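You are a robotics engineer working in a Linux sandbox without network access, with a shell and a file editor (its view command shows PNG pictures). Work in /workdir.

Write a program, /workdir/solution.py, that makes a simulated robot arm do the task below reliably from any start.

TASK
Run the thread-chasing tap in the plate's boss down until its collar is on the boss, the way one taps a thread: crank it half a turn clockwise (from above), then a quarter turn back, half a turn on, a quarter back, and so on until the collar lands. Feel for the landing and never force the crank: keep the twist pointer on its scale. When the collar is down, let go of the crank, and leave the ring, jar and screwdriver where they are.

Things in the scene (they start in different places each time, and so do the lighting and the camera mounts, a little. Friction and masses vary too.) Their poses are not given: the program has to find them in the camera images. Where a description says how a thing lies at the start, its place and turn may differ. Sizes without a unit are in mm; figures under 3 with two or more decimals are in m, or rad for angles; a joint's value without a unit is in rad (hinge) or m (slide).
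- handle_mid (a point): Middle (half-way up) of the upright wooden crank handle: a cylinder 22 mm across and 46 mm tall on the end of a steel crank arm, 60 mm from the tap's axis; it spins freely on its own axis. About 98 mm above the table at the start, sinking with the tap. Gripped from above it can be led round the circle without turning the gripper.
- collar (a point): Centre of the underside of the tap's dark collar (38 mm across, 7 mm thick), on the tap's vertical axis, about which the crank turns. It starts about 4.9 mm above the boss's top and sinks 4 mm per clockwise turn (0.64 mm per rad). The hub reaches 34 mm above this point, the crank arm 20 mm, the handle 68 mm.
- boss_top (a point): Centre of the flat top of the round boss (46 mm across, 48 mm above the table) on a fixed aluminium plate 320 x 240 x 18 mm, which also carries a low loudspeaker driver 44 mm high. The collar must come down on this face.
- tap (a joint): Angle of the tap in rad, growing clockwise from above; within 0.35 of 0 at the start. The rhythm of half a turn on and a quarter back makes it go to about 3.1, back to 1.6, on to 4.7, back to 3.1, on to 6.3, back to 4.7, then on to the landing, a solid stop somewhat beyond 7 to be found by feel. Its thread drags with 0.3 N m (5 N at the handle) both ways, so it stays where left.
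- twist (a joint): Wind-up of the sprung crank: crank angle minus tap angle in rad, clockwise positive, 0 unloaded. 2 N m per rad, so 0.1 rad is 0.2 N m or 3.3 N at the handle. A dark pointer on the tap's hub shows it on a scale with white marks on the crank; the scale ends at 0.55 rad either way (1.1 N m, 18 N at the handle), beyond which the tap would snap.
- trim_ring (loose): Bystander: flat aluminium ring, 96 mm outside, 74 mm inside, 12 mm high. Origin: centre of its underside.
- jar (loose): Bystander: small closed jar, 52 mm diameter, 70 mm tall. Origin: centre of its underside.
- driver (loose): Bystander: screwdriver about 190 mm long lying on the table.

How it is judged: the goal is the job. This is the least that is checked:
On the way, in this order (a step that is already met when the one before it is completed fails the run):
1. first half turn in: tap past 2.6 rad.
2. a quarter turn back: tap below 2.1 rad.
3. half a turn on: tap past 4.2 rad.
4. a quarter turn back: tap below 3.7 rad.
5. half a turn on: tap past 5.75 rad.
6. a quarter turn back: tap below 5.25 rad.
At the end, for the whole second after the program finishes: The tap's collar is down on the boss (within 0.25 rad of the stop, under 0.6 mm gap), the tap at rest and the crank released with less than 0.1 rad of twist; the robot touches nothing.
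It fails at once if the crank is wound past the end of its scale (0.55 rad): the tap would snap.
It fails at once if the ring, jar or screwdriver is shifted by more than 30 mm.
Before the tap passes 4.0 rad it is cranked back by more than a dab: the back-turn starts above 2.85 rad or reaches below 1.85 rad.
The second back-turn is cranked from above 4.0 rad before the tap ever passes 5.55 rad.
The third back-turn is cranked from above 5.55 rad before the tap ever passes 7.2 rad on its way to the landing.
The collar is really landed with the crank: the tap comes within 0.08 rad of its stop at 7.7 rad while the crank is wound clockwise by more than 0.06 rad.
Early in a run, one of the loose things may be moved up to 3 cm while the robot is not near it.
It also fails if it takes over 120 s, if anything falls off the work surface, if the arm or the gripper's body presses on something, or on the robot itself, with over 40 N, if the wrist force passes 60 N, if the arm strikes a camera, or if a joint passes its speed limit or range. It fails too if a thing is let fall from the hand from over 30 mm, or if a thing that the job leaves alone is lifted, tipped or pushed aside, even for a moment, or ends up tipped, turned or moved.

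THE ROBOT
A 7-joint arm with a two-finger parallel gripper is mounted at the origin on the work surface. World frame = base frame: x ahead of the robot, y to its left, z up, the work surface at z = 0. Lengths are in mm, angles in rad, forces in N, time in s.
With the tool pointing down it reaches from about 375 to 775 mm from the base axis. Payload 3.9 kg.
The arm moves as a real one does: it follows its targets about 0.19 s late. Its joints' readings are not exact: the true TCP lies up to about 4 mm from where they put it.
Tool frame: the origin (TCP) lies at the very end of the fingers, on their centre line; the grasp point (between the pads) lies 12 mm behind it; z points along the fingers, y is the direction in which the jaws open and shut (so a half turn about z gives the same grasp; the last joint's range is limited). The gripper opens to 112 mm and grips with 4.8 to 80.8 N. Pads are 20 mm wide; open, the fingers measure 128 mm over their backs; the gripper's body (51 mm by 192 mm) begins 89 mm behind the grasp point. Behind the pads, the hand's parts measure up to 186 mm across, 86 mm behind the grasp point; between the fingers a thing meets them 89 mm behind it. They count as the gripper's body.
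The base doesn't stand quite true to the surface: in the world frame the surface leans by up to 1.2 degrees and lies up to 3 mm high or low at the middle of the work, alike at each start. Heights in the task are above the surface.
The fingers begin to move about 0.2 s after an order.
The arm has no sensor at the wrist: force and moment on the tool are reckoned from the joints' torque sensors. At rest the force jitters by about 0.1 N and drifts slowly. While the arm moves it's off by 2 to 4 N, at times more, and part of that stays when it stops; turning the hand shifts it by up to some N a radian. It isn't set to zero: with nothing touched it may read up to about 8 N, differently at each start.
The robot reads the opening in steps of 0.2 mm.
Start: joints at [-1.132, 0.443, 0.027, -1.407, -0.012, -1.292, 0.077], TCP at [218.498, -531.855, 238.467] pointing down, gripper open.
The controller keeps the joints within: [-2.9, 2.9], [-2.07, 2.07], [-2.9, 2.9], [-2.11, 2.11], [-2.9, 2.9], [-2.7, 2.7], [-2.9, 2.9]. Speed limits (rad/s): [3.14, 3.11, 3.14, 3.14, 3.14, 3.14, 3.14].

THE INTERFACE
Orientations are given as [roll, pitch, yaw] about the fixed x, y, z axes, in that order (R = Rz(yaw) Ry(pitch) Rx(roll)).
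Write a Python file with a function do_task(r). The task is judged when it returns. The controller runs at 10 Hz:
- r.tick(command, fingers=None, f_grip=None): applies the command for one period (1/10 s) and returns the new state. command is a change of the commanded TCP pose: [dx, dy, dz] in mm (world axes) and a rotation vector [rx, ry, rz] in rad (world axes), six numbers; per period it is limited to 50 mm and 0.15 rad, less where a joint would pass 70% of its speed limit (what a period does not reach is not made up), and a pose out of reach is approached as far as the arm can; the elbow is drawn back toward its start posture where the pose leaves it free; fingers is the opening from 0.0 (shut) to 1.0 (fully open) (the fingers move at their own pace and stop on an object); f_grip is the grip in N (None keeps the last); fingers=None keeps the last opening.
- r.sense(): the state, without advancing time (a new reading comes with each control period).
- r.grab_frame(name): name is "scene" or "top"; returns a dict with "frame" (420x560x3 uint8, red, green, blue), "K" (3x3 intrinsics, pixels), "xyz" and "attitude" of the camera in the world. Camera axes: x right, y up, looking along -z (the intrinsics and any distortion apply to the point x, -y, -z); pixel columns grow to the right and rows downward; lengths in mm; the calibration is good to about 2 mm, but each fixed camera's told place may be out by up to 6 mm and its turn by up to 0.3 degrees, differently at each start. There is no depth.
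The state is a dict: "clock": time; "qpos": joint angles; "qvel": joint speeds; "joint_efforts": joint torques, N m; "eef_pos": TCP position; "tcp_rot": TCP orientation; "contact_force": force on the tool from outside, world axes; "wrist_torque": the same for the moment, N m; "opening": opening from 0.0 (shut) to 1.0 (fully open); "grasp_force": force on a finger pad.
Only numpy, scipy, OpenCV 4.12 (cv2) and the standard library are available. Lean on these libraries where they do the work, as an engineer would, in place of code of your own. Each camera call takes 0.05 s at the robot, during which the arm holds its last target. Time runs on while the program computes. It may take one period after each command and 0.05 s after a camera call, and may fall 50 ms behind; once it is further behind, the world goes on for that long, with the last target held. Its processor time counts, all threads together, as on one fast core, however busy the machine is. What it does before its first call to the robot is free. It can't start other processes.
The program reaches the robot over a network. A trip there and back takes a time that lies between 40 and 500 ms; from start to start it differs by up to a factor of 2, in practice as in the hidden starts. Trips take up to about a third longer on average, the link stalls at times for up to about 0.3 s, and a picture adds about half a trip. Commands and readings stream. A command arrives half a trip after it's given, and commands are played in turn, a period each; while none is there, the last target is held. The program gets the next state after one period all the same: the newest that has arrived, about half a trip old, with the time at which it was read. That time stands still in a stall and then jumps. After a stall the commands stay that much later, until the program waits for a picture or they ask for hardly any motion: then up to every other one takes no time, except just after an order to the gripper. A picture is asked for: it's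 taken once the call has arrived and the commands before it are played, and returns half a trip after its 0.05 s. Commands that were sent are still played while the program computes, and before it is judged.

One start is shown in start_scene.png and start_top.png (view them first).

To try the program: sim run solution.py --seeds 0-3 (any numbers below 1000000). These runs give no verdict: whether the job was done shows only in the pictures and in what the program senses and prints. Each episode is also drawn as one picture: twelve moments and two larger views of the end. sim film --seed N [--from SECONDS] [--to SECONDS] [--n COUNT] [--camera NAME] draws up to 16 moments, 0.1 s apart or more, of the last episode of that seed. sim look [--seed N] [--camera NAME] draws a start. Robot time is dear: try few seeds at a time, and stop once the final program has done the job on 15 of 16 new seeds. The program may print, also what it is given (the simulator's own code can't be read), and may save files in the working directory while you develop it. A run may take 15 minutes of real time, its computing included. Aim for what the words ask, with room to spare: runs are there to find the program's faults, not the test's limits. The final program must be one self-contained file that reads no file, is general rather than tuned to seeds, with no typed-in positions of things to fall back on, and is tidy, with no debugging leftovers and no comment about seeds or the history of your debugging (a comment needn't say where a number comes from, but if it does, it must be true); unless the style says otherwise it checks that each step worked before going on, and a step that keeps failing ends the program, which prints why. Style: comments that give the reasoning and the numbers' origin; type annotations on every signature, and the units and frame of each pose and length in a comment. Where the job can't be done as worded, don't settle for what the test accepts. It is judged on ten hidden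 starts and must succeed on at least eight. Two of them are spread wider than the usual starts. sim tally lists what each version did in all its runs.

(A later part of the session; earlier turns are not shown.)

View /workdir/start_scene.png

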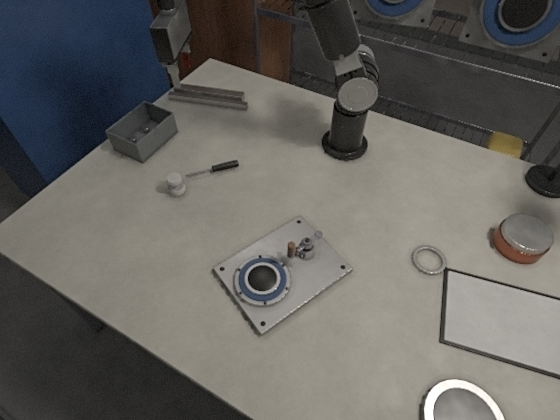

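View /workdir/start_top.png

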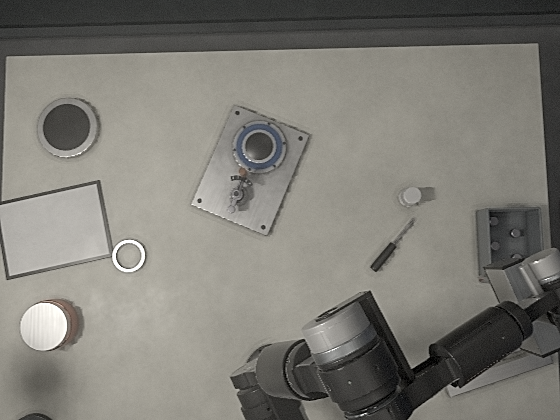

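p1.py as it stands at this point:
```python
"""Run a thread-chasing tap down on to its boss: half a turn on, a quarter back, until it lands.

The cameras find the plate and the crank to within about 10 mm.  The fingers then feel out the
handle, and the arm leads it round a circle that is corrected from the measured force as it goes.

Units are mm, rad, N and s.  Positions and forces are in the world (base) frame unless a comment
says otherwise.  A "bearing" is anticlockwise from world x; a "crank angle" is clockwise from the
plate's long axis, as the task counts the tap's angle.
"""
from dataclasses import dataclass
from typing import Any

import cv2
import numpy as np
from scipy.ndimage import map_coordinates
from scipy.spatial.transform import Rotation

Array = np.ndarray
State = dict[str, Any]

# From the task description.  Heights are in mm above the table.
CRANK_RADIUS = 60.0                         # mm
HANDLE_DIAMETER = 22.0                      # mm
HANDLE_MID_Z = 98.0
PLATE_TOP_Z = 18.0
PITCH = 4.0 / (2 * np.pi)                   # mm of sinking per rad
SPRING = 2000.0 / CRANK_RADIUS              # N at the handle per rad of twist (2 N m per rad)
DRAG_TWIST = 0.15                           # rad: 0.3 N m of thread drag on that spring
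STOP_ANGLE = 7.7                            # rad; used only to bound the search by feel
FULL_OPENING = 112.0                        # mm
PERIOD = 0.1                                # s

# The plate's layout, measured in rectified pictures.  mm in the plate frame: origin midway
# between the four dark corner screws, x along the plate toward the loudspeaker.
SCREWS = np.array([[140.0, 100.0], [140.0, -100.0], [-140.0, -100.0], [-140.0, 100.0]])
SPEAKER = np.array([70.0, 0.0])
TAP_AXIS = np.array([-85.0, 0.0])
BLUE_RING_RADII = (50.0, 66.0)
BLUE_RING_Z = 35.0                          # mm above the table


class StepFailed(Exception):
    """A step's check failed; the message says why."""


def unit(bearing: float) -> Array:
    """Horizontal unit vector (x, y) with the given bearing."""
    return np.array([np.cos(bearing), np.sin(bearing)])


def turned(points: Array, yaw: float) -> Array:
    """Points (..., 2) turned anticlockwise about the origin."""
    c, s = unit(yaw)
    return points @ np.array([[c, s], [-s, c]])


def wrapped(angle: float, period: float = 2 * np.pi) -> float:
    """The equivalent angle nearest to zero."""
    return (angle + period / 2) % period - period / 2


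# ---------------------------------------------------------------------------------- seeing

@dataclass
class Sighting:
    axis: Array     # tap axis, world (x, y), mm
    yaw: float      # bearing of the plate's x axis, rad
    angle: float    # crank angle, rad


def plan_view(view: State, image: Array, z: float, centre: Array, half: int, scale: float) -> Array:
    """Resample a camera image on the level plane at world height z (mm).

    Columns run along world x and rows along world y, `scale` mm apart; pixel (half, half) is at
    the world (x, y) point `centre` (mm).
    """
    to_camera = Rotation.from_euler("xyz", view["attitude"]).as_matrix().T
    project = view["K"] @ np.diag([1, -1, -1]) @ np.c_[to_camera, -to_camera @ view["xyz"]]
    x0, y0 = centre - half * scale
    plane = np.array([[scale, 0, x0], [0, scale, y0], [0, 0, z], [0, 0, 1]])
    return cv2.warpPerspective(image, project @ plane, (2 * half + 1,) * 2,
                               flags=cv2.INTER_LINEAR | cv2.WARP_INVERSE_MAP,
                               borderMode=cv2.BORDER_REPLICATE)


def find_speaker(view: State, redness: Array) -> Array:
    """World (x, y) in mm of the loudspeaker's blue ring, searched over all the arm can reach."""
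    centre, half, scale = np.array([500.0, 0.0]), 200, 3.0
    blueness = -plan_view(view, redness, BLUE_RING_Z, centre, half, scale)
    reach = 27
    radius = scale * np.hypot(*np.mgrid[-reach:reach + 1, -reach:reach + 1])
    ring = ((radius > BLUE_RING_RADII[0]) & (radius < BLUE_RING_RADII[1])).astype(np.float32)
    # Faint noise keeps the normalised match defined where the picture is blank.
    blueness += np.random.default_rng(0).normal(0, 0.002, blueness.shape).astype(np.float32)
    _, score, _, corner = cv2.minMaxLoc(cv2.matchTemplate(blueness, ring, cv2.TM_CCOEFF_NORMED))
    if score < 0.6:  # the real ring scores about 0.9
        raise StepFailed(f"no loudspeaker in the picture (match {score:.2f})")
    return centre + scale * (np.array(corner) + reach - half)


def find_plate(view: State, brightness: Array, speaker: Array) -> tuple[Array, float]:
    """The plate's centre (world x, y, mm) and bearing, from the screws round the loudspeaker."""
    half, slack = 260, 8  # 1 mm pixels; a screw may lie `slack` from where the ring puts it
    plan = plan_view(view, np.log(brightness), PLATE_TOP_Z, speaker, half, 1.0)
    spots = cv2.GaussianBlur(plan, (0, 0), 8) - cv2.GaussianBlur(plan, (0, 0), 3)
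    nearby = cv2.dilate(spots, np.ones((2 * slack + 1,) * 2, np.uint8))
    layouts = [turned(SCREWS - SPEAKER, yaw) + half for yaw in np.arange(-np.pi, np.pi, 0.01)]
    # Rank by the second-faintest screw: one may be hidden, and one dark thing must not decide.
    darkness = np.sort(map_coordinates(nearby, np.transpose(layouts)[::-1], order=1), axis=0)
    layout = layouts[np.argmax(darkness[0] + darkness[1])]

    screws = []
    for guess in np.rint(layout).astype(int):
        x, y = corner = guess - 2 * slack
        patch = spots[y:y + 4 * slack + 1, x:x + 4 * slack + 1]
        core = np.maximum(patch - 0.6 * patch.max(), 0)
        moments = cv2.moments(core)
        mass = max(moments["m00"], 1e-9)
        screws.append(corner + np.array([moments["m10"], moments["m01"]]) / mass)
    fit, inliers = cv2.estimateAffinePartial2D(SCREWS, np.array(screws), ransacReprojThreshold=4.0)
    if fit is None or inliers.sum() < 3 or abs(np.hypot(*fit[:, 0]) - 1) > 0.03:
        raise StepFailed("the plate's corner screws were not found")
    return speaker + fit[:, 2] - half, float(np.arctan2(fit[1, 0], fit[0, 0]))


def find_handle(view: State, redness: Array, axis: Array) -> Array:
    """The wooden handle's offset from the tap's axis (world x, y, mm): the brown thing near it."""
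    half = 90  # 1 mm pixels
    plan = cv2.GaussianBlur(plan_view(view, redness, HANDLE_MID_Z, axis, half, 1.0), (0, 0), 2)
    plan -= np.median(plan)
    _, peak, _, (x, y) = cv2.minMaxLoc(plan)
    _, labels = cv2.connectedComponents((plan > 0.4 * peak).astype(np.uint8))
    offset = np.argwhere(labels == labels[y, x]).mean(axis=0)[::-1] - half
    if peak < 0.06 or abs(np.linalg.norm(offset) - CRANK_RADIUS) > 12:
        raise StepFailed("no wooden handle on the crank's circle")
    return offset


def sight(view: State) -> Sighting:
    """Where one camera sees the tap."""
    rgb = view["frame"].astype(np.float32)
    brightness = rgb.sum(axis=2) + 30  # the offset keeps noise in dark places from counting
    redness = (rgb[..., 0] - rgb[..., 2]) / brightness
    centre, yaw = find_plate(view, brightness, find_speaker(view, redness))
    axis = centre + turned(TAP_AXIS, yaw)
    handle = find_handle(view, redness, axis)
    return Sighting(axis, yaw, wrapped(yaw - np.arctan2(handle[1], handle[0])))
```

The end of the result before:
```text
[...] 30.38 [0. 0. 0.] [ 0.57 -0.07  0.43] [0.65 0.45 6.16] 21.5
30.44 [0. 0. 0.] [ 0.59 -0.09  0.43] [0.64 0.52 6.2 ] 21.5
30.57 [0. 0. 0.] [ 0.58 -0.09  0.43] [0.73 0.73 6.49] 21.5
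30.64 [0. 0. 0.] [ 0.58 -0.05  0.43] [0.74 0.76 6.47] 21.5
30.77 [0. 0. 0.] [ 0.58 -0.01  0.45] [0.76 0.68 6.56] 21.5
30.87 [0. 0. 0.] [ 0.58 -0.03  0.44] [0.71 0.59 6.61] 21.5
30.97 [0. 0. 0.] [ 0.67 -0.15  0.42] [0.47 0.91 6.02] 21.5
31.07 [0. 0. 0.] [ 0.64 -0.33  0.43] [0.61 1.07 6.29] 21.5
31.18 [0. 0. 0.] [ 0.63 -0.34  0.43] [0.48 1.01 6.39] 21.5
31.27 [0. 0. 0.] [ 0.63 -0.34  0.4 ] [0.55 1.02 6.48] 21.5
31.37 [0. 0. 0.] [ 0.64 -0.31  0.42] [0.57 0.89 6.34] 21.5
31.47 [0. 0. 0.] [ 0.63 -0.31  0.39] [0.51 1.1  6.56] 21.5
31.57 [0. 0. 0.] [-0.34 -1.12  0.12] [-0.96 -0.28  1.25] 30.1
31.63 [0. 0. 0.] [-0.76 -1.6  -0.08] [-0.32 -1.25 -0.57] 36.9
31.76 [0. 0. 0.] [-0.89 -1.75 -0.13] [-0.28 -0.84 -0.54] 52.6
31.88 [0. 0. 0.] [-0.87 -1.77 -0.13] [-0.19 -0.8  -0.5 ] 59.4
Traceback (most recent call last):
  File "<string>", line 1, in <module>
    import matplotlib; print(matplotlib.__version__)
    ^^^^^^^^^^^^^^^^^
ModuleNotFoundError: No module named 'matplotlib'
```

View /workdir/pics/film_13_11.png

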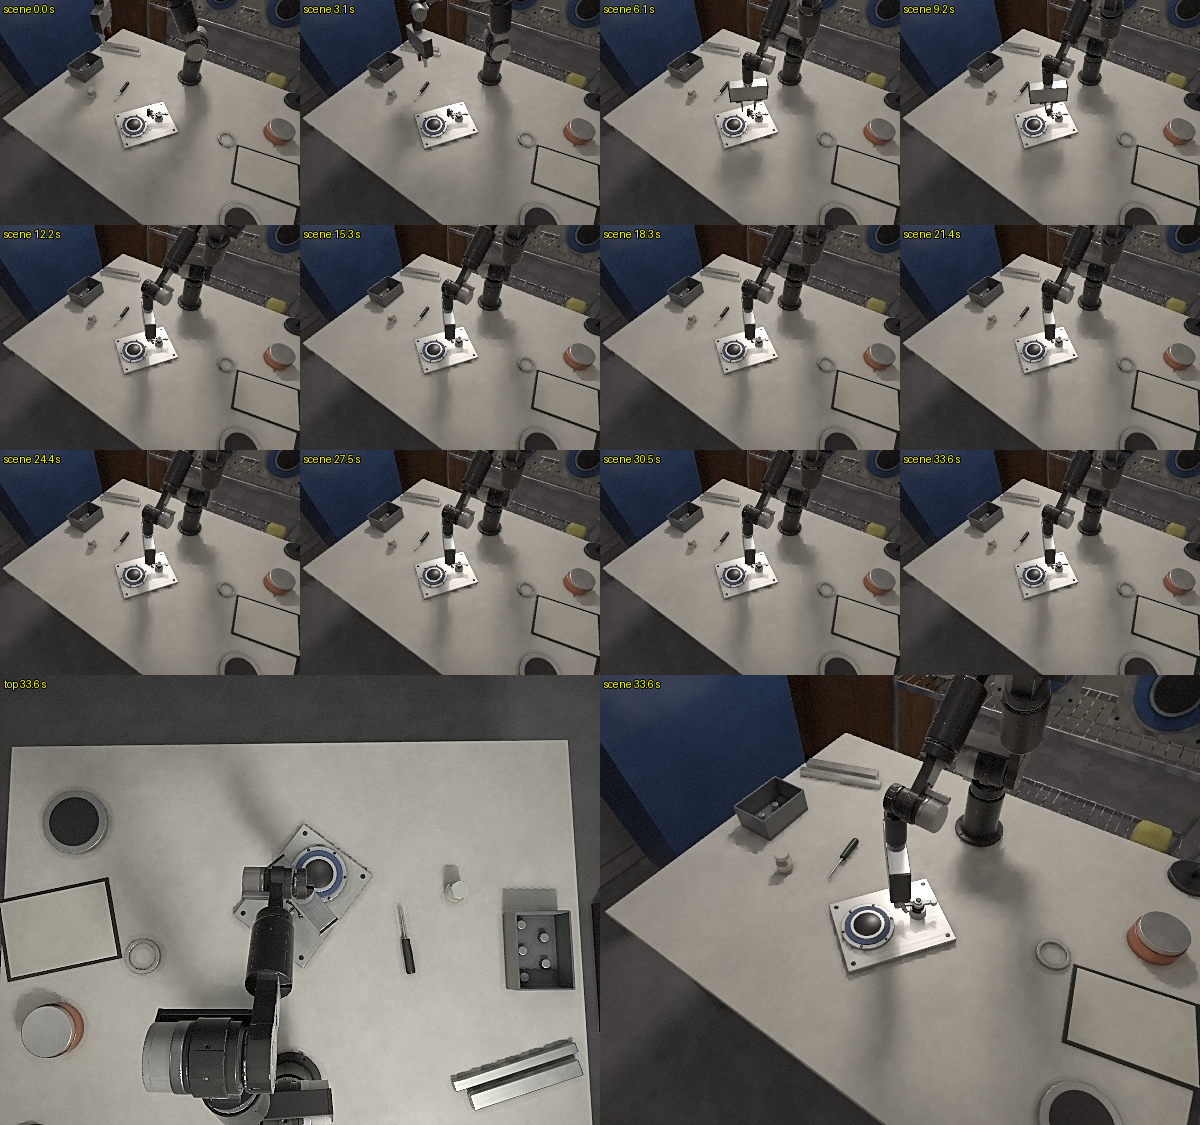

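```bash
cd /workdir; cat > p2.py <<'E'

def look(r: Any) -> Sighting:
    """Where the tap is: both cameras together, or one alone if the other cannot see it."""
    reason = ""
    for _ in range(3):
        seen = []
        for camera in ("top", "scene"):
            try:
                seen.append(sight(r.grab_frame(camera)))
            except StepFailed as failure:
                reason = f"{camera} camera: {failure}"
        # Each camera's mount may put it up to about 14 mm out, so they agree within 30 mm.
        if seen and np.linalg.norm(seen[0].axis - seen[-1].axis) < 30:
            yaw = seen[0].yaw + wrapped(seen[-1].yaw - seen[0].yaw) / 2
            # The errors of place are independent and average out.  The crank angle is taken from
            # the top camera if possible: from above it does not depend on the handle's height.
            return Sighting(np.mean([s.axis for s in seen], axis=0), yaw, seen[0].angle)
        if seen:
            reason = "the cameras disagree on where the tap is"
    raise StepFailed(reason)


# ---------------------------------------------------------------------------------- moving

class Arm:
    """The arm with its tool pointing down.  A pose is world (x, y, z) of the TCP in mm and yaw."""

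    def __init__(self, r: Any) -> None:
        self.r = r
        self.states: list[State] = [r.sense()]
        self.target = np.r_[self.position, self.states[-1]["tcp_rot"][2]]  # pose last commanded
        self.force_zero = np.zeros(3)

    @property
    def position(self) -> Array:
        """Measured TCP position, world, mm."""
        return np.asarray(self.states[-1]["eef_pos"])

    @property
    def opening(self) -> float:
        """Measured gap between the pads, mm."""
        return self.states[-1]["opening"] * FULL_OPENING

    def force(self, periods: int = 3) -> Array:
        """Force on the tool since the last tare, world, N: the median of the latest readings."""
        return np.median([s["contact_force"] for s in self.states[-periods:]], axis=0) - self.force_zero

    def tare(self) -> None:
        """Call the present force zero; nothing may be touching the tool."""
        self.force_zero = self.force_zero + self.force(5)

    def step(self, pose: Array, fingers: float | None = None, grip: float | None = None) -> None:
        """Command a pose for one period."""
        dx, dy, dz, dyaw = pose - self.target
        self.states.append(self.r.tick([dx, dy, dz, 0.0, 0.0, dyaw], fingers, grip))
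        self.target = np.array(pose)

    def hold(self, seconds: float) -> None:
        """Stay put."""
        for _ in range(round(seconds / PERIOD)):
            self.step(self.target)

    def glide(self, pose: Array, speed: float, force_limit: float = 25.0) -> None:
        """Move straight to a pose at a mean `speed` in mm/s, and wait for the arm to get there."""
        start = self.target
        seconds = max(np.linalg.norm(pose[:3] - start[:3]) / speed, abs(pose[3] - start[3]) / 0.8, 0.4)
        for share in np.linspace(0, 1, int(seconds / PERIOD) + 2)[1:]:
            self.step(start + (pose - start) * share * share * (3 - 2 * share))
            if np.linalg.norm(self.force()) > force_limit:
                raise StepFailed(f"the hand met something on its way to {pose[:3].round()}")
        self.hold(REPLY_TIME)
        for _ in range(30):
            if np.linalg.norm(self.position - pose[:3]) < 3.0:
                return
            self.hold(PERIOD)
        raise StepFailed(f"the arm did not reach {pose[:3].round()}")

    def resync(self) -> None:
        """Rest in free air and adopt the measured position, so that orders and readings agree."""
        self.hold(0.8)
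        self.target[:3] = self.position

    def set_fingers(self, gap: float, grip: float) -> None:
        """Order a gap (mm) and a grip (N), and wait until the fingers have come to rest."""
        self.step(self.target, gap / FULL_OPENING, grip)
        self.hold(REPLY_TIME)
        for _ in range(30):
            self.hold(PERIOD)
            now, before = self.states[-1], self.states[-5]
            still = abs(now["opening"] - before["opening"]) * FULL_OPENING < 0.5
            done = abs(self.opening - gap) < 1.5 or now["grasp_force"] > 1.0
            if still and done and now["clock"] - before["clock"] > 0.25:  # not a stalled link
                return
        raise StepFailed("the fingers did not come to rest")


def hand_yaw(place: Array, jaw_bearing: float) -> float:
    """Tool yaw that lets the jaws shut along a bearing, at a world (x, y) place in mm.

    Of the two equivalent yaws this is the one nearer the middle of the last joint's range.
    """
    middle = np.arctan2(place[1], place[0])
    return middle + wrapped(jaw_bearing + np.pi / 2 - middle, np.pi)


# ---------------------------------------------------------------------------------- gripping

def centre_on_handle(arm: Arm, outward: Array) -> bool:
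    """Shut the jaws lightly along the crank arm and shift until both pads touch the handle.

    `outward` is the crank arm's world (x, y) direction.  Along it the handle cannot give way, so
    the first pad to touch stops both fingers: the gap left tells how far off the hand is, and
    the force tells to which side.  Returns False if the pads missed the handle.
    """
    arm.tare()
    arm.set_fingers(0.0, LIGHT_GRIP)
    for _ in range(4):
        off_centre = (arm.opening - HANDLE_DIAMETER) / 2
        if off_centre < 0.5:
            return off_centre > -0.75
        shift = off_centre * np.sign(arm.force()[:2] @ outward) * outward
        arm.glide(np.r_[arm.position[:2] + shift, arm.target[2:]], 15.0)
    return False


def grip_handle(arm: Arm, tap: Sighting) -> Array:
    """Take the handle from above.  Returns the tap's axis as felt: world (x, y), mm."""
    bearing = tap.yaw - tap.angle
    outward, across = unit(bearing), unit(bearing + np.pi / 2)
    handle = tap.axis + CRANK_RADIUS * outward
    yaw = hand_yaw(handle, bearing)
    arm.step(arm.target, CLEAR_GAP / FULL_OPENING)
    arm.glide(np.r_[handle, HOVER_Z, yaw], 170.0)
    arm.resync()
    arm.tare()
    arm.glide(np.r_[handle, GRIP_Z, yaw], 30.0, force_limit=15.0)

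    # The pads are 20 mm wide; if they miss, try a little over half a pad to either side.
    for aside in (0.0, 12.0, -12.0):
        if aside:
            arm.glide(np.r_[handle + aside * across, GRIP_Z, yaw], 30.0)
        arm.hold(0.4)
        found = centre_on_handle(arm, outward)
        felt = arm.position[:2]
        arm.set_fingers(CLEAR_GAP, FIRM_GRIP)
        if found:
            break
    else:
        raise StepFailed("the fingers could not find the handle")

    # Now shut across the crank arm.  That way the sprung crank yields and centres itself, and
    # the force of its spring tells how far it had to come.
    arm.glide(np.r_[felt, GRIP_Z, hand_yaw(handle, bearing + np.pi / 2)], 30.0)
    arm.hold(0.5)
    arm.tare()
    arm.set_fingers(0.0, LIGHT_GRIP)
    arm.set_fingers(0.0, FIRM_GRIP)
    if abs(arm.opening - HANDLE_DIAMETER) > 2.0:
        raise StepFailed(f"the grip is {arm.opening:.1f} mm wide, so it is not on the handle")
    yielded = arm.force()[:2] @ across / SPRING  # rad
    return arm.position[:2] - CRANK_RADIUS * unit(bearing - yielded) + CRANK_RADIUS * yielded * across * 0 if False else \
        arm.position[:2] - CRANK_RADIUS * unit(bearing - yielded)


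# ---------------------------------------------------------------------------------- cranking

class Crank:
    """Leads the gripped handle along its helix, and refines the helix from what the arm feels.

    The handle's path is where the TCP is, plus the give of the grip under the measured force.
    A Kalman filter fits the helix to that.  Position and force come in the same reading, so,
    unlike plain force feedback, the fit is not upset by the link's delay.
    """

    def __init__(self, arm: Arm, axis: Array, plate_yaw: float) -> None:
        self.arm, self.plate_yaw = arm, plate_yaw
        # Axis (x, y), TCP height at crank angle 0, and the lean as height gained at the circle's
        # +x and +y points; all world, mm.  The table's 1.2 degrees make up to 1.3 mm of lean.
        self.helix = np.r_[axis, 0.0, 0.0, 0.0]
        self.covariance = np.diag([2.0, 2.0, 1.0, 1.0, 1.0]) ** 2
        self.angle = 0.0                  # measured crank angle, rad, counted on over full turns
        self.angle = self.angle_at(arm.position)
        self.ordered = self.angle         # crank angle last commanded, rad
        self.helix[2] = arm.position[2] + PITCH * self.angle
        self.loads: list[float] = []      # per period, N at the handle; clockwise wind-up positive

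    def angle_at(self, position: Array) -> float:
        """Crank angle of a world position (mm), on the turn that the crank is now on."""
        x, y = position[:2] - self.helix[:2]
        return self.angle + wrapped(self.plate_yaw - np.arctan2(y, x) - self.angle)

    def point(self, angle: float) -> Array:
        """World TCP position (mm) for a crank angle."""
        outward = unit(self.plate_yaw - angle)
        z = self.helix[2] - PITCH * angle + self.helix[3:] @ outward
        return np.r_[self.helix[:2] + CRANK_RADIUS * outward, z]

    def load(self) -> float:
        """The present load in N, over five readings so that single spikes do not count."""
        return float(np.median(self.loads[-5:]))

    def step(self, angle: float) -> None:
        """Command a crank angle for one period, learn from the reading, and check the hold."""
        arm = self.arm
        arm.step(np.r_[self.point(angle), arm.target[3]])
        self.ordered = angle
        self.angle = self.angle_at(arm.position)
        bearing = self.plate_yaw - self.angle
        outward, force = unit(bearing), arm.force(1)
        self.loads.append(force[:2] @ unit(bearing + np.pi / 2))

        if arm.states[-1]["clock"] > arm.states[-2]["clock"]:  # a stalled link repeats readings
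            miss = arm.position + force / GRIP_STIFFNESS - self.point(self.angle)
            model = np.array([[*outward, 0, 0, 0], [0, 0, 1, *outward]])
            # The helix may wander 0.05 mm a period; one reading is good to about 1 mm.
            prior = self.covariance + 0.05 ** 2 * np.eye(5)
            gain = prior @ model.T @ np.linalg.inv(model @ prior @ model.T + np.eye(2))
            self.helix = self.helix + gain @ [miss[:2] @ outward, miss[2]]
            self.covariance = prior - gain @ model @ prior

        if arm.opening < HANDLE_DIAMETER - 3.0:
            raise StepFailed("the handle slipped out of the fingers")
        if abs(self.load()) > LOAD_LIMIT or np.linalg.norm(arm.force()) > 35.0:
            raise StepFailed(f"the crank binds at {self.angle:.2f} rad ({arm.force().round(1)} N)")

    def turn(self, goal: float, speed: float, ramp: float = 1.0) -> None:
        """Turn to a crank angle at up to `speed` rad/s, reached in `ramp` s; check it got there."""
        rate = 0.0
        while abs(left := goal - self.ordered) > 1e-6:
            rate = min(speed, rate + speed / ramp * PERIOD, np.sqrt(2 * speed * abs(left)))
            self.step(self.ordered + np.clip(left, -rate * PERIOD, rate * PERIOD))
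        for _ in range(30):
            self.step(goal)
            if abs(self.angle - goal) < 0.03:
                return
        raise StepFailed(f"the crank stayed at {self.angle:.2f} rad, short of {goal:.2f}")


def chase_thread(crank: Crank) -> None:
    """Three times half a turn on and a quarter back."""
    for stroke, tap_angle in enumerate(np.pi * np.array([1.0, 0.5, 1.5, 1.0, 2.0, 1.5])):
        # The spring winds up before the tap follows, so the crank must lead the tap by that much.
        lead = -DRAG_TWIST if stroke % 2 else DRAG_TWIST
        # The first stroke gathers speed slowly, while the filter is still finding the axis.
        crank.turn(tap_angle + lead, CRANK_SPEED, ramp=1.0 if stroke else 4.0)


def land_collar(crank: Crank) -> float:
    """Creep on until the load climbs, then unwind the spring.  Returns the tap's angle in rad."""
    crank.turn(FEEL_FROM, CRANK_SPEED)
    first = len(crank.loads)
    while crank.ordered < STOP_ANGLE + MAX_TWIST or crank.angle < crank.ordered - 0.02:
        # Never get far ahead of the readings: a stalled link must not add to the wind-up.
        crank.step(min(crank.ordered + FEEL_SPEED * PERIOD, crank.angle + 0.1, STOP_ANGLE + MAX_TWIST))
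        felt = crank.loads[first:]
        # Only the rise over the thread's own drag counts, as the reading's zero is unsure.
        rise = crank.load() - np.median(felt[-50:-10] or felt)
        if rise > LANDING_RISE:
            break
    else:
        raise StepFailed("no landing was felt where the thread should have ended")
    tap_angle = crank.angle - FEEL_SPEED * 2 * PERIOD - DRAG_TWIST - rise / SPRING
    crank.turn(tap_angle, 0.3, ramp=0.2)
    return tap_angle


def let_go(arm: Arm) -> None:
    """Open the fingers and lift them clear of the handle."""
    arm.set_fingers(CLEAR_GAP, FIRM_GRIP)
    arm.tare()
    arm.glide(np.r_[arm.target[:2], HOVER_Z, arm.target[3]], 60.0)


def do_task(r: Any) -> None:
    """Do the job, or print why it could not be done."""
    arm = Arm(r)
    home = arm.target.copy()  # pose from which the arm hides nothing from the cameras
    try:
        arm.tare()
        tap = look(r)
        try:
            crank = Crank(arm, grip_handle(arm, tap), tap.yaw)
            chase_thread(crank)
            landed = land_collar(crank)
        finally:
            let_go(arm)
        arm.glide(home, 200.0)
        seen = landed + wrapped(look(r).angle - landed)
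        print(f"Collar down: landing felt at {landed:.2f} rad, released crank seen at {seen:.2f} rad.")
    except StepFailed as failure:
        print(f"Stopped: {failure}.")
E
python3 - <<'E'
s=open('p2.py').read()
a=s.index("    return arm.position[:2] - CRANK_RADIUS * unit(bearing - yielded) +");b=s.index("        arm.position[:2] - CRANK_RADIUS * unit(bearing - yielded)\n")
s=s[:a]+"    return "+s[b+8:]
p=open('p1.py').read()
p=p.replace('''

class StepFailed''','''
# Gripping.  At the start the hub's top is 87 mm and the handle's top 121 mm above the table.
GRIP_Z = 97.0           # fingertips, world mm: 10 over the hub, and 24 of handle between the pads
HOVER_Z = 150.0         # fingertips, world mm: well over the handle
CLEAR_GAP = 64.0        # mm: 21 either side of the handle, more than the cameras can be out
LIGHT_GRIP = 5.0        # N, about the gripper's least
FIRM_GRIP = 40.0        # N, over twice the most that the crank may be loaded with
GRIP_STIFFNESS = 8.0    # N/mm between the measured TCP and the handle; rough, from small pushes
REPLY_TIME = 0.8        # s from an order to reading its effect: the longest trip and the arm's lag

# Cranking.
CRANK_SPEED = 0.6       # rad/s
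FEEL_FROM = 7.1         # crank angle in rad with the tap just short of 7; the stop lies beyond
FEEL_SPEED = 0.1        # rad/s: winds on only 0.08 rad in REPLY_TIME
LANDING_RISE = 4.0      # N over the drag; 0.12 rad more twist
MAX_TWIST = 0.42        # rad; the scale ends at 0.55
LOAD_LIMIT = 16.0       # N; the scale ends at 18


class StepFailed''')
open('solution.py','w').write(p+s)
E
cat > dev_tail.py <<'E'

import pickle
_do=do_task;_L=[];_cs=Crank.step;_F=[];_S=[]
def _step(self,a):
    try:_cs(self,a)
    finally:
        s=self.arm.states[-1];f=self.arm.force(1)
        _L.append([s['clock'],a,self.angle,self.loads[-1],f[:2]@unit(self.plate_yaw-self.angle),f[2],*self.helix,self.arm.opening,*s['qpos']])
Crank.step=_step
_gh=grip_handle
def grip_handle(arm,tap):
    ax=_gh(arm,tap);_S.append((arm,tap,ax));return ax
class _R:
    def __init__(s,r):s.r=r;s.tick=r.tick;s.sense=r.sense
    def grab_frame(s,n):
        v=s.r.grab_frame(n);_F.append(v);return v
def do_task(r):
    _do(_R(r))
    L=np.array(_L);key=int(abs(_F[0]['xyz'][0])*1000)%100000
    if len(L):
        arm,tap,ax=_S[0]
        print('key',key,'axis',L[-1,6:8].round(0),'vis err',(tap.axis-L[-1,6:8]).round(1),'felt err',(ax-L[-1,6:8]).round(1),'t0 %.1f'%L[0,0],'lean',L[-1,9:11].round(1))
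        print('max crank %.3f  |load| %.1f |Fr| %.1f |Fz| %.1f q4 %.2f..%.2f'%(L[:,2].max(),*abs(L[:,3:6]).max(0),L[:,15].min(),L[:,15].max()),'turns',[round(L[i,2],2) for i in range(8,len(L)-8) if L[i,2] in(L[max(i-20,0):i+20,2].max(),L[max(i-20,0):i+20,2].min())])
        pickle.dump((L,_F,arm.states),open('logs/%d.pkl'%key,'wb'))
E
cat > plot.py <<'E'
import sys,pickle,numpy as np,cv2,glob,os
fs=sorted(glob.glob('logs/*.pkl'),key=os.path.getmtime)[-int(sys.argv[1]):]
rows=[]
for f in fs:
    L=pickle.load(open(f,'rb'))[0];im=np.full((330,1700,3),255,'u1')
    for y in range(-15,16,5):cv2.line(im,(0,165-10*y),(1700,165-10*y),(200,)*3 if y else (0,0,0))
    x=(L[:,0]-L[0,0])*1100/(L[-1,0]-L[0,0])
    for y,c in((L[:,2]*2,(0,0,0)),(L[:,5],(255,150,0)),(L[:,4],(0,170,0)),(L[:,3],(0,0,255))):
        cv2.polylines(im,[np.c_[x,165-10*y].astype('i4')],False,c,1,cv2.LINE_AA)
    m=L[:,2]>6.3;m[:len(L)-220]=False
    for a in(7,7.5,7.85,8):cv2.line(im,(int(1120+(a-6.3)*300),0),(int(1120+(a-6.3)*300),330),(200,)*3)
    cv2.polylines(im,[np.c_[1120+(L[m,2]-6.3)*300,165-10*L[m,3]].astype('i4')],False,(0,0,255),1,cv2.LINE_AA)
    cv2.putText(im,f,(5,15),0,.5,(0,0,0));rows.append(im)
cv2.imwrite('z.png',np.vstack(rows))
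E
mkdir -p logs; cat solution.py dev_tail.py > exp.py; sim run exp.py --seeds 0-1; python3 plot.py 2
```

View /workdir/z.png

```text
seed 0: ran (33.58 s)
  peaks (forces smoothed over 0.04 s; joint_speed as a share of its limit): {'wrist_N': 26.04, 'joint_speed': 0.33}
  printed:
    Stopped: the crank stayed at 3.20 rad, short of 3.29.
    key 23101 axis [ 445. -143.] vis err [-3.1 -2.2] felt err [0.7 1.9] t0 17.5 lean [ 1.  -0.3]
    max crank 3.204  |load| 7.8 |Fr| 9.7 |Fz| 23.8 q4 -2.05..-1.72 turns []
seed 1: ran (34.8 s)
  peaks (forces smoothed over 0.04 s; joint_speed as a share of its limit): {'wrist_N': 15.31, 'joint_speed': 0.34}
  printed:
    Stopped: the crank stayed at 3.18 rad, short of 3.29.
    key 5365 axis [494. 108.] vis err [-1.4  3.1] felt err [-2.   1.9] t0 18.7 lean [ 0.8 -0. ]
    max crank 3.185  |load| 8.7 |Fr| 8.5 |Fz| 16.5 q4 -1.94..-1.63 turns []
seed 0 drawn, picture: /workdir/pics/film_15_0.png
seed 1 drawn, picture: /workdir/pics/film_15_1.png
2 run
```

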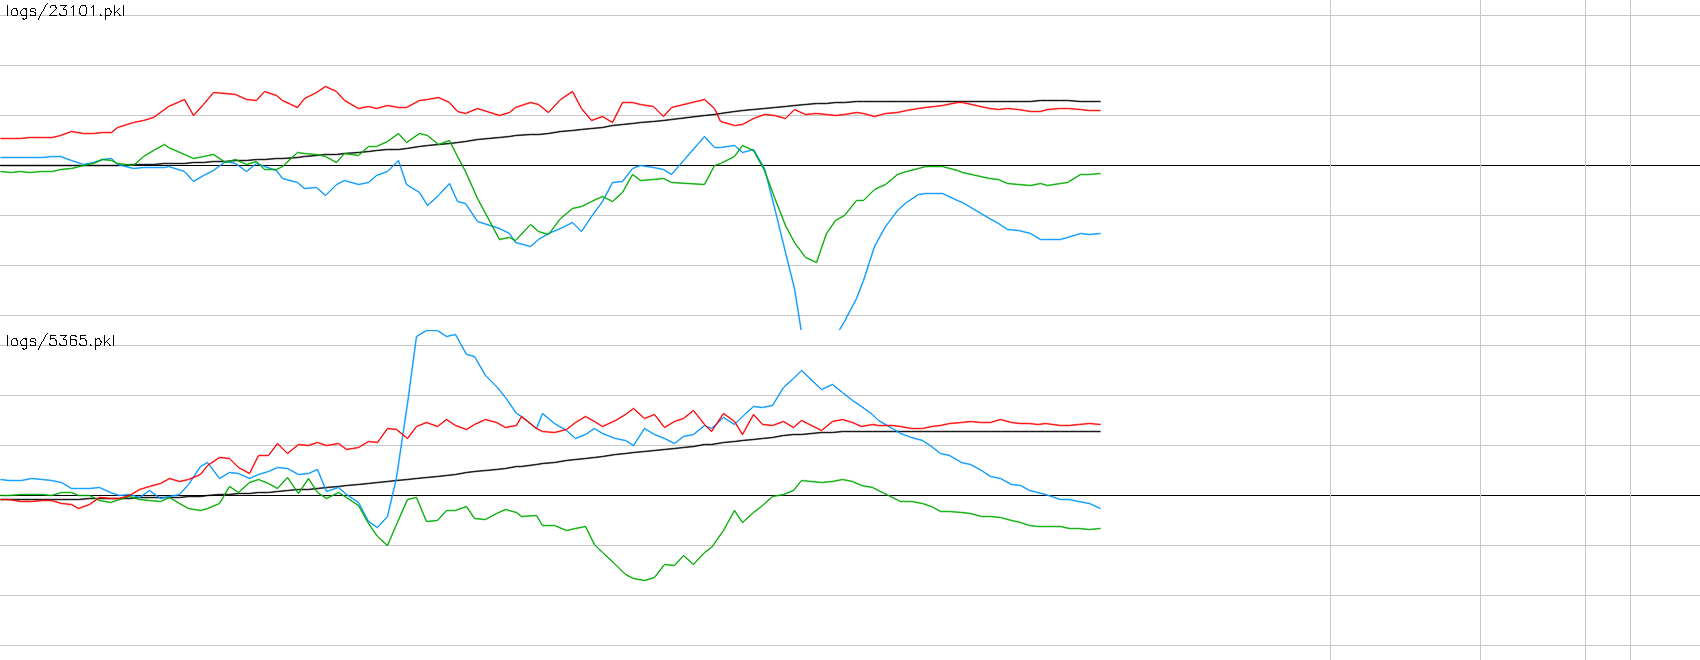

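```bash
cd /workdir; python3 -c "
import pickle,numpy as np
np.set_printoptions(suppress=True,precision=2,linewidth=200)
for k in (23101,5365):
  L,F,S=pickle.load(open('logs/%d.pkl'%k,'rb'))
  d={s['clock']:s for s in S}
  for l in L[::3]: print(l[:12],d[l[0]]['eef_pos'],(d[l[0]]['tcp_rot']*100).round(1))
  print([ (round(s['clock'],1),s['eef_pos'].round(1)) for s in S[-45::8]])
"
```

```text
[  17.47   -0.03   -0.03    2.68   -0.62    0.74  445.72 -141.54   97.02    0.03   -0.02   21.31] [ 493.61 -177.8    97.03] [-314.2   -0.   -56. ]
[  17.76   -0.02   -0.03    2.71   -0.73    0.79  445.71 -141.54   97.04    0.05   -0.04   21.31] [ 493.63 -177.78   97.03] [-314.2   -0.   -56. ]
[  18.06    0.01   -0.03    2.98   -0.46    0.87  445.72 -141.54   97.05    0.05   -0.04   21.31] [ 493.61 -177.86   97.06] [-314.2   -0.   -56. ]
[  18.38    0.05   -0.02    3.12    0.14    0.22  445.72 -141.55   97.04    0.05   -0.04   21.31] [ 493.14 -178.36   97.09] [-314.1   -0.   -56. ]
[  18.62    0.1    -0.      3.7     0.19    0.05  445.72 -141.57   97.05    0.05   -0.04   21.31] [ 492.44 -179.22   97.09] [-314.1   -0.   -56. ]
[  18.98    0.17    0.04    4.74    1.42   -0.26  445.7  -141.65   97.05    0.05   -0.04   21.31] [ 490.88 -181.22   97.12] [-314.1   -0.   -56.2]
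[  19.27    0.25    0.09    6.56    1.08   -0.7   445.62 -141.82   97.05    0.05   -0.04   21.31] [ 488.78 -183.55   97.11] [-314.1   -0.1  -56.2]
[  19.57    0.35    0.15    7.24    1.01   -0.58  445.52 -142.     97.04    0.06   -0.01   21.31] [ 486.03 -186.33   97.04] [-314.1   -0.1  -56.2]
[  19.88    0.45    0.23    6.59    0.05   -0.62  445.39 -142.18   97.04    0.05   -0.03   21.31] [ 482.11 -189.78   96.99] [-314.1   -0.1  -56.2]
[  20.18    0.58    0.33    6.95   -0.41   -0.58  445.27 -142.35   97.04    0.06   -0.02   21.31] [ 477.39 -193.23   96.89] [-314.1   -0.1  -56.2]
[  20.46    0.71    0.42    6.66    1.11   -2.32  445.06 -142.61   97.01    0.13    0.07   21.31] [ 472.16 -196.29   96.8 ] [-314.1   -0.2  -56.2]
[  20.77    0.86    0.54    7.3     0.22   -1.9   444.92 -142.78   96.98    0.22    0.16   21.31] [ 465.36 -199.25   96.7 ] [-314.1   -0.2  -56.1]
[  21.08    1.02    0.67    5.82    1.88   -1.73  444.84 -142.86   96.97    0.25    0.18   21.31] [ 458.   -201.31   96.57] [-314.1   -0.3  -55.9]
[  21.38    1.2     0.8     5.7     3.18    0.43  444.81 -142.9    96.99    0.2     0.15   21.31] [ 450.45 -202.27   96.53] [-314.1   -0.5  -55.6]
[  21.67    1.38    0.96    6.51    2.99   -4.04  444.8  -142.9    96.94    0.29    0.18   21.31] [ 440.79 -202.47   96.32] [314.1  -0.5 -55.6]
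[  21.96    1.56    1.14    5.38    0.89   -3.62  444.78 -142.91   96.88    0.4     0.2    21.31] [ 430.08 -201.     96.  ] [314.   -0.4 -55.6]
[  22.15    1.74    1.26    5.62   -3.34   -5.61  444.78 -142.91   96.76    0.57    0.19   21.31] [ 422.98 -199.26   95.65] [314.   -0.3 -55.7]
[  22.52    1.92    1.47    5.74   -7.52   -7.77  444.82 -142.89   96.46    0.94    0.06   21.31] [ 411.43 -193.74   95.27] [314.   -0.3 -55.6]
[  22.85    2.1     1.59    5.25   -6.92   -6.85  444.81 -142.9    96.27    1.14   -0.04   21.31] [ 405.56 -189.34   95.06] [314.   -0.4 -55.6]
[  23.18    2.28    1.78    5.64   -4.11   -6.62  444.78 -142.91   96.19    1.21   -0.1    21.31] [ 397.85 -181.35   94.78] [314.   -0.4 -55.7]
[  23.48    2.46    1.95    4.27   -3.63   -1.77  444.73 -142.92   96.23    1.19   -0.07   21.31] [ 391.86 -172.46   94.45] [313.9  -0.4 -55.8]
[  23.76    2.64    2.11    6.06   -1.52   -0.06  444.66 -142.94   96.34    1.13    0.04   21.31] [ 387.89 -163.66   94.21] [313.8  -0.4 -55.8]
[  24.06    2.82    2.29    5.75   -1.76   -0.99  444.62 -142.94   96.38    1.11    0.09   21.31] [ 385.23 -153.38   93.96] [313.8  -0.3 -55.8]
[  24.38    3.      2.48    6.54   -1.91    2.85  444.62 -142.94   96.45    1.09    0.17   21.31] [ 384.45 -141.72   93.82] [313.7  -0.2 -55.9]
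[  24.68    3.16    2.65    3.98    0.85    1.93  444.59 -142.92   96.52    1.08    0.26   21.31] [ 385.64 -131.45   93.72] [313.7  -0.  -56. ]
[  24.98    3.26    2.81    5.05   -0.6    -0.33  444.57 -142.92   96.52    1.08    0.26   21.31] [ 388.33 -122.18   93.7 ] [313.7  -0.  -56.3]
[  25.27    3.29    2.95    5.53   -7.78  -12.37  444.65 -142.98   96.25    1.06   -0.08   21.31] [ 391.48 -114.5    93.83] [313.7  -0.2 -56.8]
[  25.58    3.29    3.09    5.05   -6.8   -18.84  444.84 -143.17   95.94    1.01   -0.5    21.31] [ 396.48 -108.2    94.42] [313.9  -0.5 -56.9]
[  25.88    3.29    3.15    5.23   -3.51  -13.35  444.95 -143.31   95.87    1.     -0.58   21.31] [ 398.83 -105.2    94.3 ] [313.9  -0.4 -56.8]
[  26.16    3.29    3.17    5.13   -1.93   -6.12  444.99 -143.37   95.93    1.01   -0.52   21.31] [ 399.39 -104.41   94.05] [313.8  -0.3 -56.6]
[  26.48    3.29    3.18    5.68   -0.3    -2.91  445.   -143.38   96.02    1.01   -0.41   21.31] [ 399.66 -104.04   93.93] [313.8  -0.3 -56.5]
[  26.73    3.29    3.18    5.91   -0.19   -2.9   445.   -143.37   96.1     1.01   -0.32   21.31] [ 399.85 -103.82   93.92] [313.8  -0.3 -56.5]
[  26.92    3.29    3.19    6.22   -0.72   -3.79  445.   -143.38   96.13    1.01   -0.29   21.31] [ 400.04 -103.63   93.94] [313.8  -0.3 -56.4]
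[  27.36    3.29    3.19    5.61   -1.83   -6.48  445.02 -143.4    96.14    1.     -0.28   21.31] [ 400.38 -103.24   93.98] [313.8  -0.3 -56.3]
[  27.68    3.29    3.2     5.4    -1.9    -7.44  445.04 -143.42   96.14    1.01   -0.28   21.31] [ 400.64 -102.95   94.02] [313.8  -0.3 -56.2]
[  27.95    3.29    3.2     5.63   -1.76   -7.25  445.05 -143.44   96.13    1.01   -0.29   21.31] [ 400.79 -102.79   94.04] [313.8  -0.3 -56.1]
[  28.27    3.29    3.2     5.47   -0.82   -6.88  445.06 -143.44   96.13    1.01   -0.29   21.31] [ 400.58 -103.07   94.04] [313.8  -0.3 -56.1]
[(27.4, array([ 400.4, -103.2,   94. ])), (28.2, array([ 400.6, -103.1,   94. ])), (29.0, array([ 400.9, -102.8,   94. ])), (29.8, array([404.7, -99.1,  93.2])), (30.6, array([404.6, -99.1,  93.2])), (31.4, array([404.8, -98.9, 135.2]))]
[ 18.69  -0.21  -0.21  -0.42  -0.04   1.5  492.3  109.66  96.93   0.05   0.05  21.31] [532.31 154.38  97.02] [314.1  -0.   83.6]
[ 19.01  -0.2   -0.21  -0.66   0.     1.68 492.28 109.63  96.96   0.07   0.07  21.31] [532.26 154.34  97.04] [314.1  -0.   83.6]
[ 19.32  -0.17  -0.21  -0.8    0.24   1.22 492.27 109.63  96.96   0.07   0.08  21.31] [532.39 154.22  97.06] [-314.1    0.    83.6]
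[ 19.6   -0.13  -0.2   -0.9   -0.01   0.68 492.27 109.62  96.96   0.07   0.07  21.31] [532.96 153.65  97.08] [-314.1    0.    83.6]
[ 19.9   -0.08  -0.17  -0.37  -0.47  -0.03 492.24 109.62  96.95   0.06   0.07  21.31] [534.14 152.59  97.09] [-314.1    0.    83.6]
[ 20.21  -0.01  -0.13   0.87  -0.51   0.42 492.26 109.61  96.95   0.06   0.07  21.31] [535.79 151.08  97.11] [-314.1    0.    83.6]
[ 20.51   0.07  -0.1    1.4   -0.82   0.01 492.42 109.53  96.94   0.04   0.08  21.31] [537.4  149.76  97.  ] [-314.1    0.1   83.9]
[ 20.79   0.17  -0.04   2.98  -1.4    3.26 492.65 109.37  96.97   0.1    0.05  21.31] [540.06 146.77  97.  ] [-314.1    0.    83.8]
[ 21.1    0.28   0.06   2.72   0.25   2.15 493.04 109.05  96.99   0.18  -0.01  21.31] [543.62 141.82  97.03] [-314.1   -0.1   83.7]
[ 21.41   0.4    0.15   3.92   1.15   2.35 493.49 108.66  97.02   0.26  -0.07  21.31] [546.79 136.55  97.05] [-314.1   -0.1   83.7]
[ 21.71   0.53   0.26   5.01   0.15   2.09 493.7  108.46  97.05   0.35  -0.16  21.31] [549.72 130.25  97.03] [-314.1   -0.2   83.7]
[ 21.99   0.68   0.38   4.99  -0.4    0.37 493.82 108.34  97.06   0.37  -0.19  21.31] [552.   123.21  96.97] [-314.1   -0.2   83.7]
[ 22.32   0.84   0.53   4.79  -1.04  -0.74 493.84 108.32  97.04   0.34  -0.14  21.31] [553.65 114.35  96.99] [-314.1   -0.2   83.7]
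[ 22.61   1.02   0.66   6.69  -5.03  -2.15 493.78 108.39  96.97   0.26   0.03  21.31] [554.26 106.31  96.81] [-313.9   -0.1   83.7]
[ 22.9    1.2    0.83   6.89  -0.21  15.86 494.02 108.07  97.1    0.32  -0.23  21.31] [553.8   96.16  95.82] [-313.9    0.2   83.8]
[ 23.21   1.38   1.     7.51  -1.58  15.8  494.19 107.81  97.29   0.33  -0.55  21.31] [550.89  86.1   95.65] [-313.9    0.1   83.7]
[ 23.49   1.56   1.16   7.01  -2.32  13.83 494.28 107.66  97.38   0.3   -0.66  21.31] [546.46  77.03  95.63] [-314.     0.1   83.8]
[ 23.81   1.74   1.35   6.78  -1.48   9.73 494.3  107.63  97.31   0.35  -0.59  21.31] [539.65  67.93  95.62] [-314.     0.1   83.8]
[ 24.12   1.92   1.53   6.66  -2.07   6.69 494.29 107.65  97.14   0.47  -0.45  21.31] [531.63  60.5   95.54] [-314.     0.    83.8]
[ 24.42   2.1    1.7    6.51  -3.53   6.42 494.27 107.73  97.03   0.57  -0.36  21.31] [522.8   54.78  95.41] [-314.1   -0.    83.7]
[ 24.71   2.28   1.88   7.39  -4.91   6.67 494.27 107.78  96.9    0.7   -0.3   21.31] [513.32  50.46  95.16] [314.1  -0.1  83.6]
[ 25.02   2.46   2.06   8.03  -8.     5.48 494.27 107.78  96.73   0.88  -0.23  21.31] [502.76  47.29  94.62] [-314.1   -0.2   83. ]
[ 25.31   2.64   2.22   8.    -8.27   6.1  494.27 107.79  96.63   1.    -0.2   21.31] [493.05  46.81  94.48] [314.1  -0.3  83.1]
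[ 25.61   2.82   2.38   7.62  -6.09   5.85 494.26 107.77  96.59   1.05  -0.2   21.31] [483.03  47.95  94.3 ] [313.9  -0.2  83.2]
[ 25.88   3.     2.54   6.31  -5.27   6.69 494.26 107.77  96.62   1.02  -0.2   21.31] [474.02  50.53  94.12] [313.8  -0.2  83.2]
[ 26.2    3.16   2.72   6.08  -2.78   7.81 494.23 107.73  96.69   0.93  -0.19  21.31] [464.14  55.27  93.95] [313.7   0.   83.1]
[ 26.5    3.26   2.89   6.94  -0.18   8.92 494.19 107.7   96.79   0.8   -0.16  21.31] [455.59  61.45  93.76] [313.7   0.2  83. ]
[ 26.8    3.29   3.04   7.49   1.44  12.41 494.14 107.68  96.92   0.62  -0.1   21.31] [449.18  67.74  93.62] [313.8   0.4  83. ]
[ 27.11   3.29   3.14   7.36   1.35  11.01 494.11 107.66  96.98   0.55  -0.07  21.31] [445.63  72.26  93.56] [313.9   0.6  83. ]
[ 27.41   3.29   3.17   6.81   0.98   8.87 494.08 107.65  97.01   0.5   -0.05  21.31] [444.68  73.64  93.6 ] [313.9   0.6  83. ]
[ 27.72   3.29   3.17   6.94  -0.22   6.61 494.08 107.65  97.     0.51  -0.05  21.31] [444.5   73.9   93.66] [313.9   0.6  82.9]
[ 28.02   3.29   3.17   6.7   -0.84   5.41 494.09 107.66  96.98   0.54  -0.06  21.31] [444.44  74.03  93.71] [313.9   0.5  82.8]
[ 28.29   3.29   3.18   7.2   -1.69   3.92 494.12 107.67  96.95   0.57  -0.06  21.31] [444.39  74.11  93.77] [313.9   0.5  82.7]
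[ 28.62   3.29   3.18   7.27  -2.11   2.42 494.16 107.69  96.91   0.61  -0.07  21.31] [444.33  74.24  93.8 ] [313.9   0.4  82.7]
[ 28.92   3.29   3.18   7.23  -2.52   1.06 494.2  107.71  96.87   0.66  -0.06  21.31] [444.31  74.36  93.85] [313.9   0.4  82.7]
[ 29.18   3.29   3.18   7.02  -3.17   0.29 494.25 107.73  96.83   0.7   -0.06  21.31] [444.28  74.39  93.87] [313.9   0.4  82.7]
[ 29.51   3.29   3.18   6.97  -3.37  -0.46 494.29 107.75  96.79   0.74  -0.05  21.31] [444.26  74.5   93.9 ] [313.9   0.3  82.7]
[ 29.82   3.29   3.18   7.05  -3.34  -1.33 494.34 107.78  96.75   0.77  -0.04  21.31] [444.21  74.54  93.92] [313.9   0.3  82.7]
[(28.7, array([444.3,  74.3,  93.8])), (29.5, array([444.3,  74.5,  93.9])), (30.3, array([444.2,  74.6,  94. ])), (31.1, array([440.9,  79.9,  93.8])), (31.9, array([441.1,  80.8,  94.4])), (32.7, array([441.2,  80.4, 144.7]))]
```

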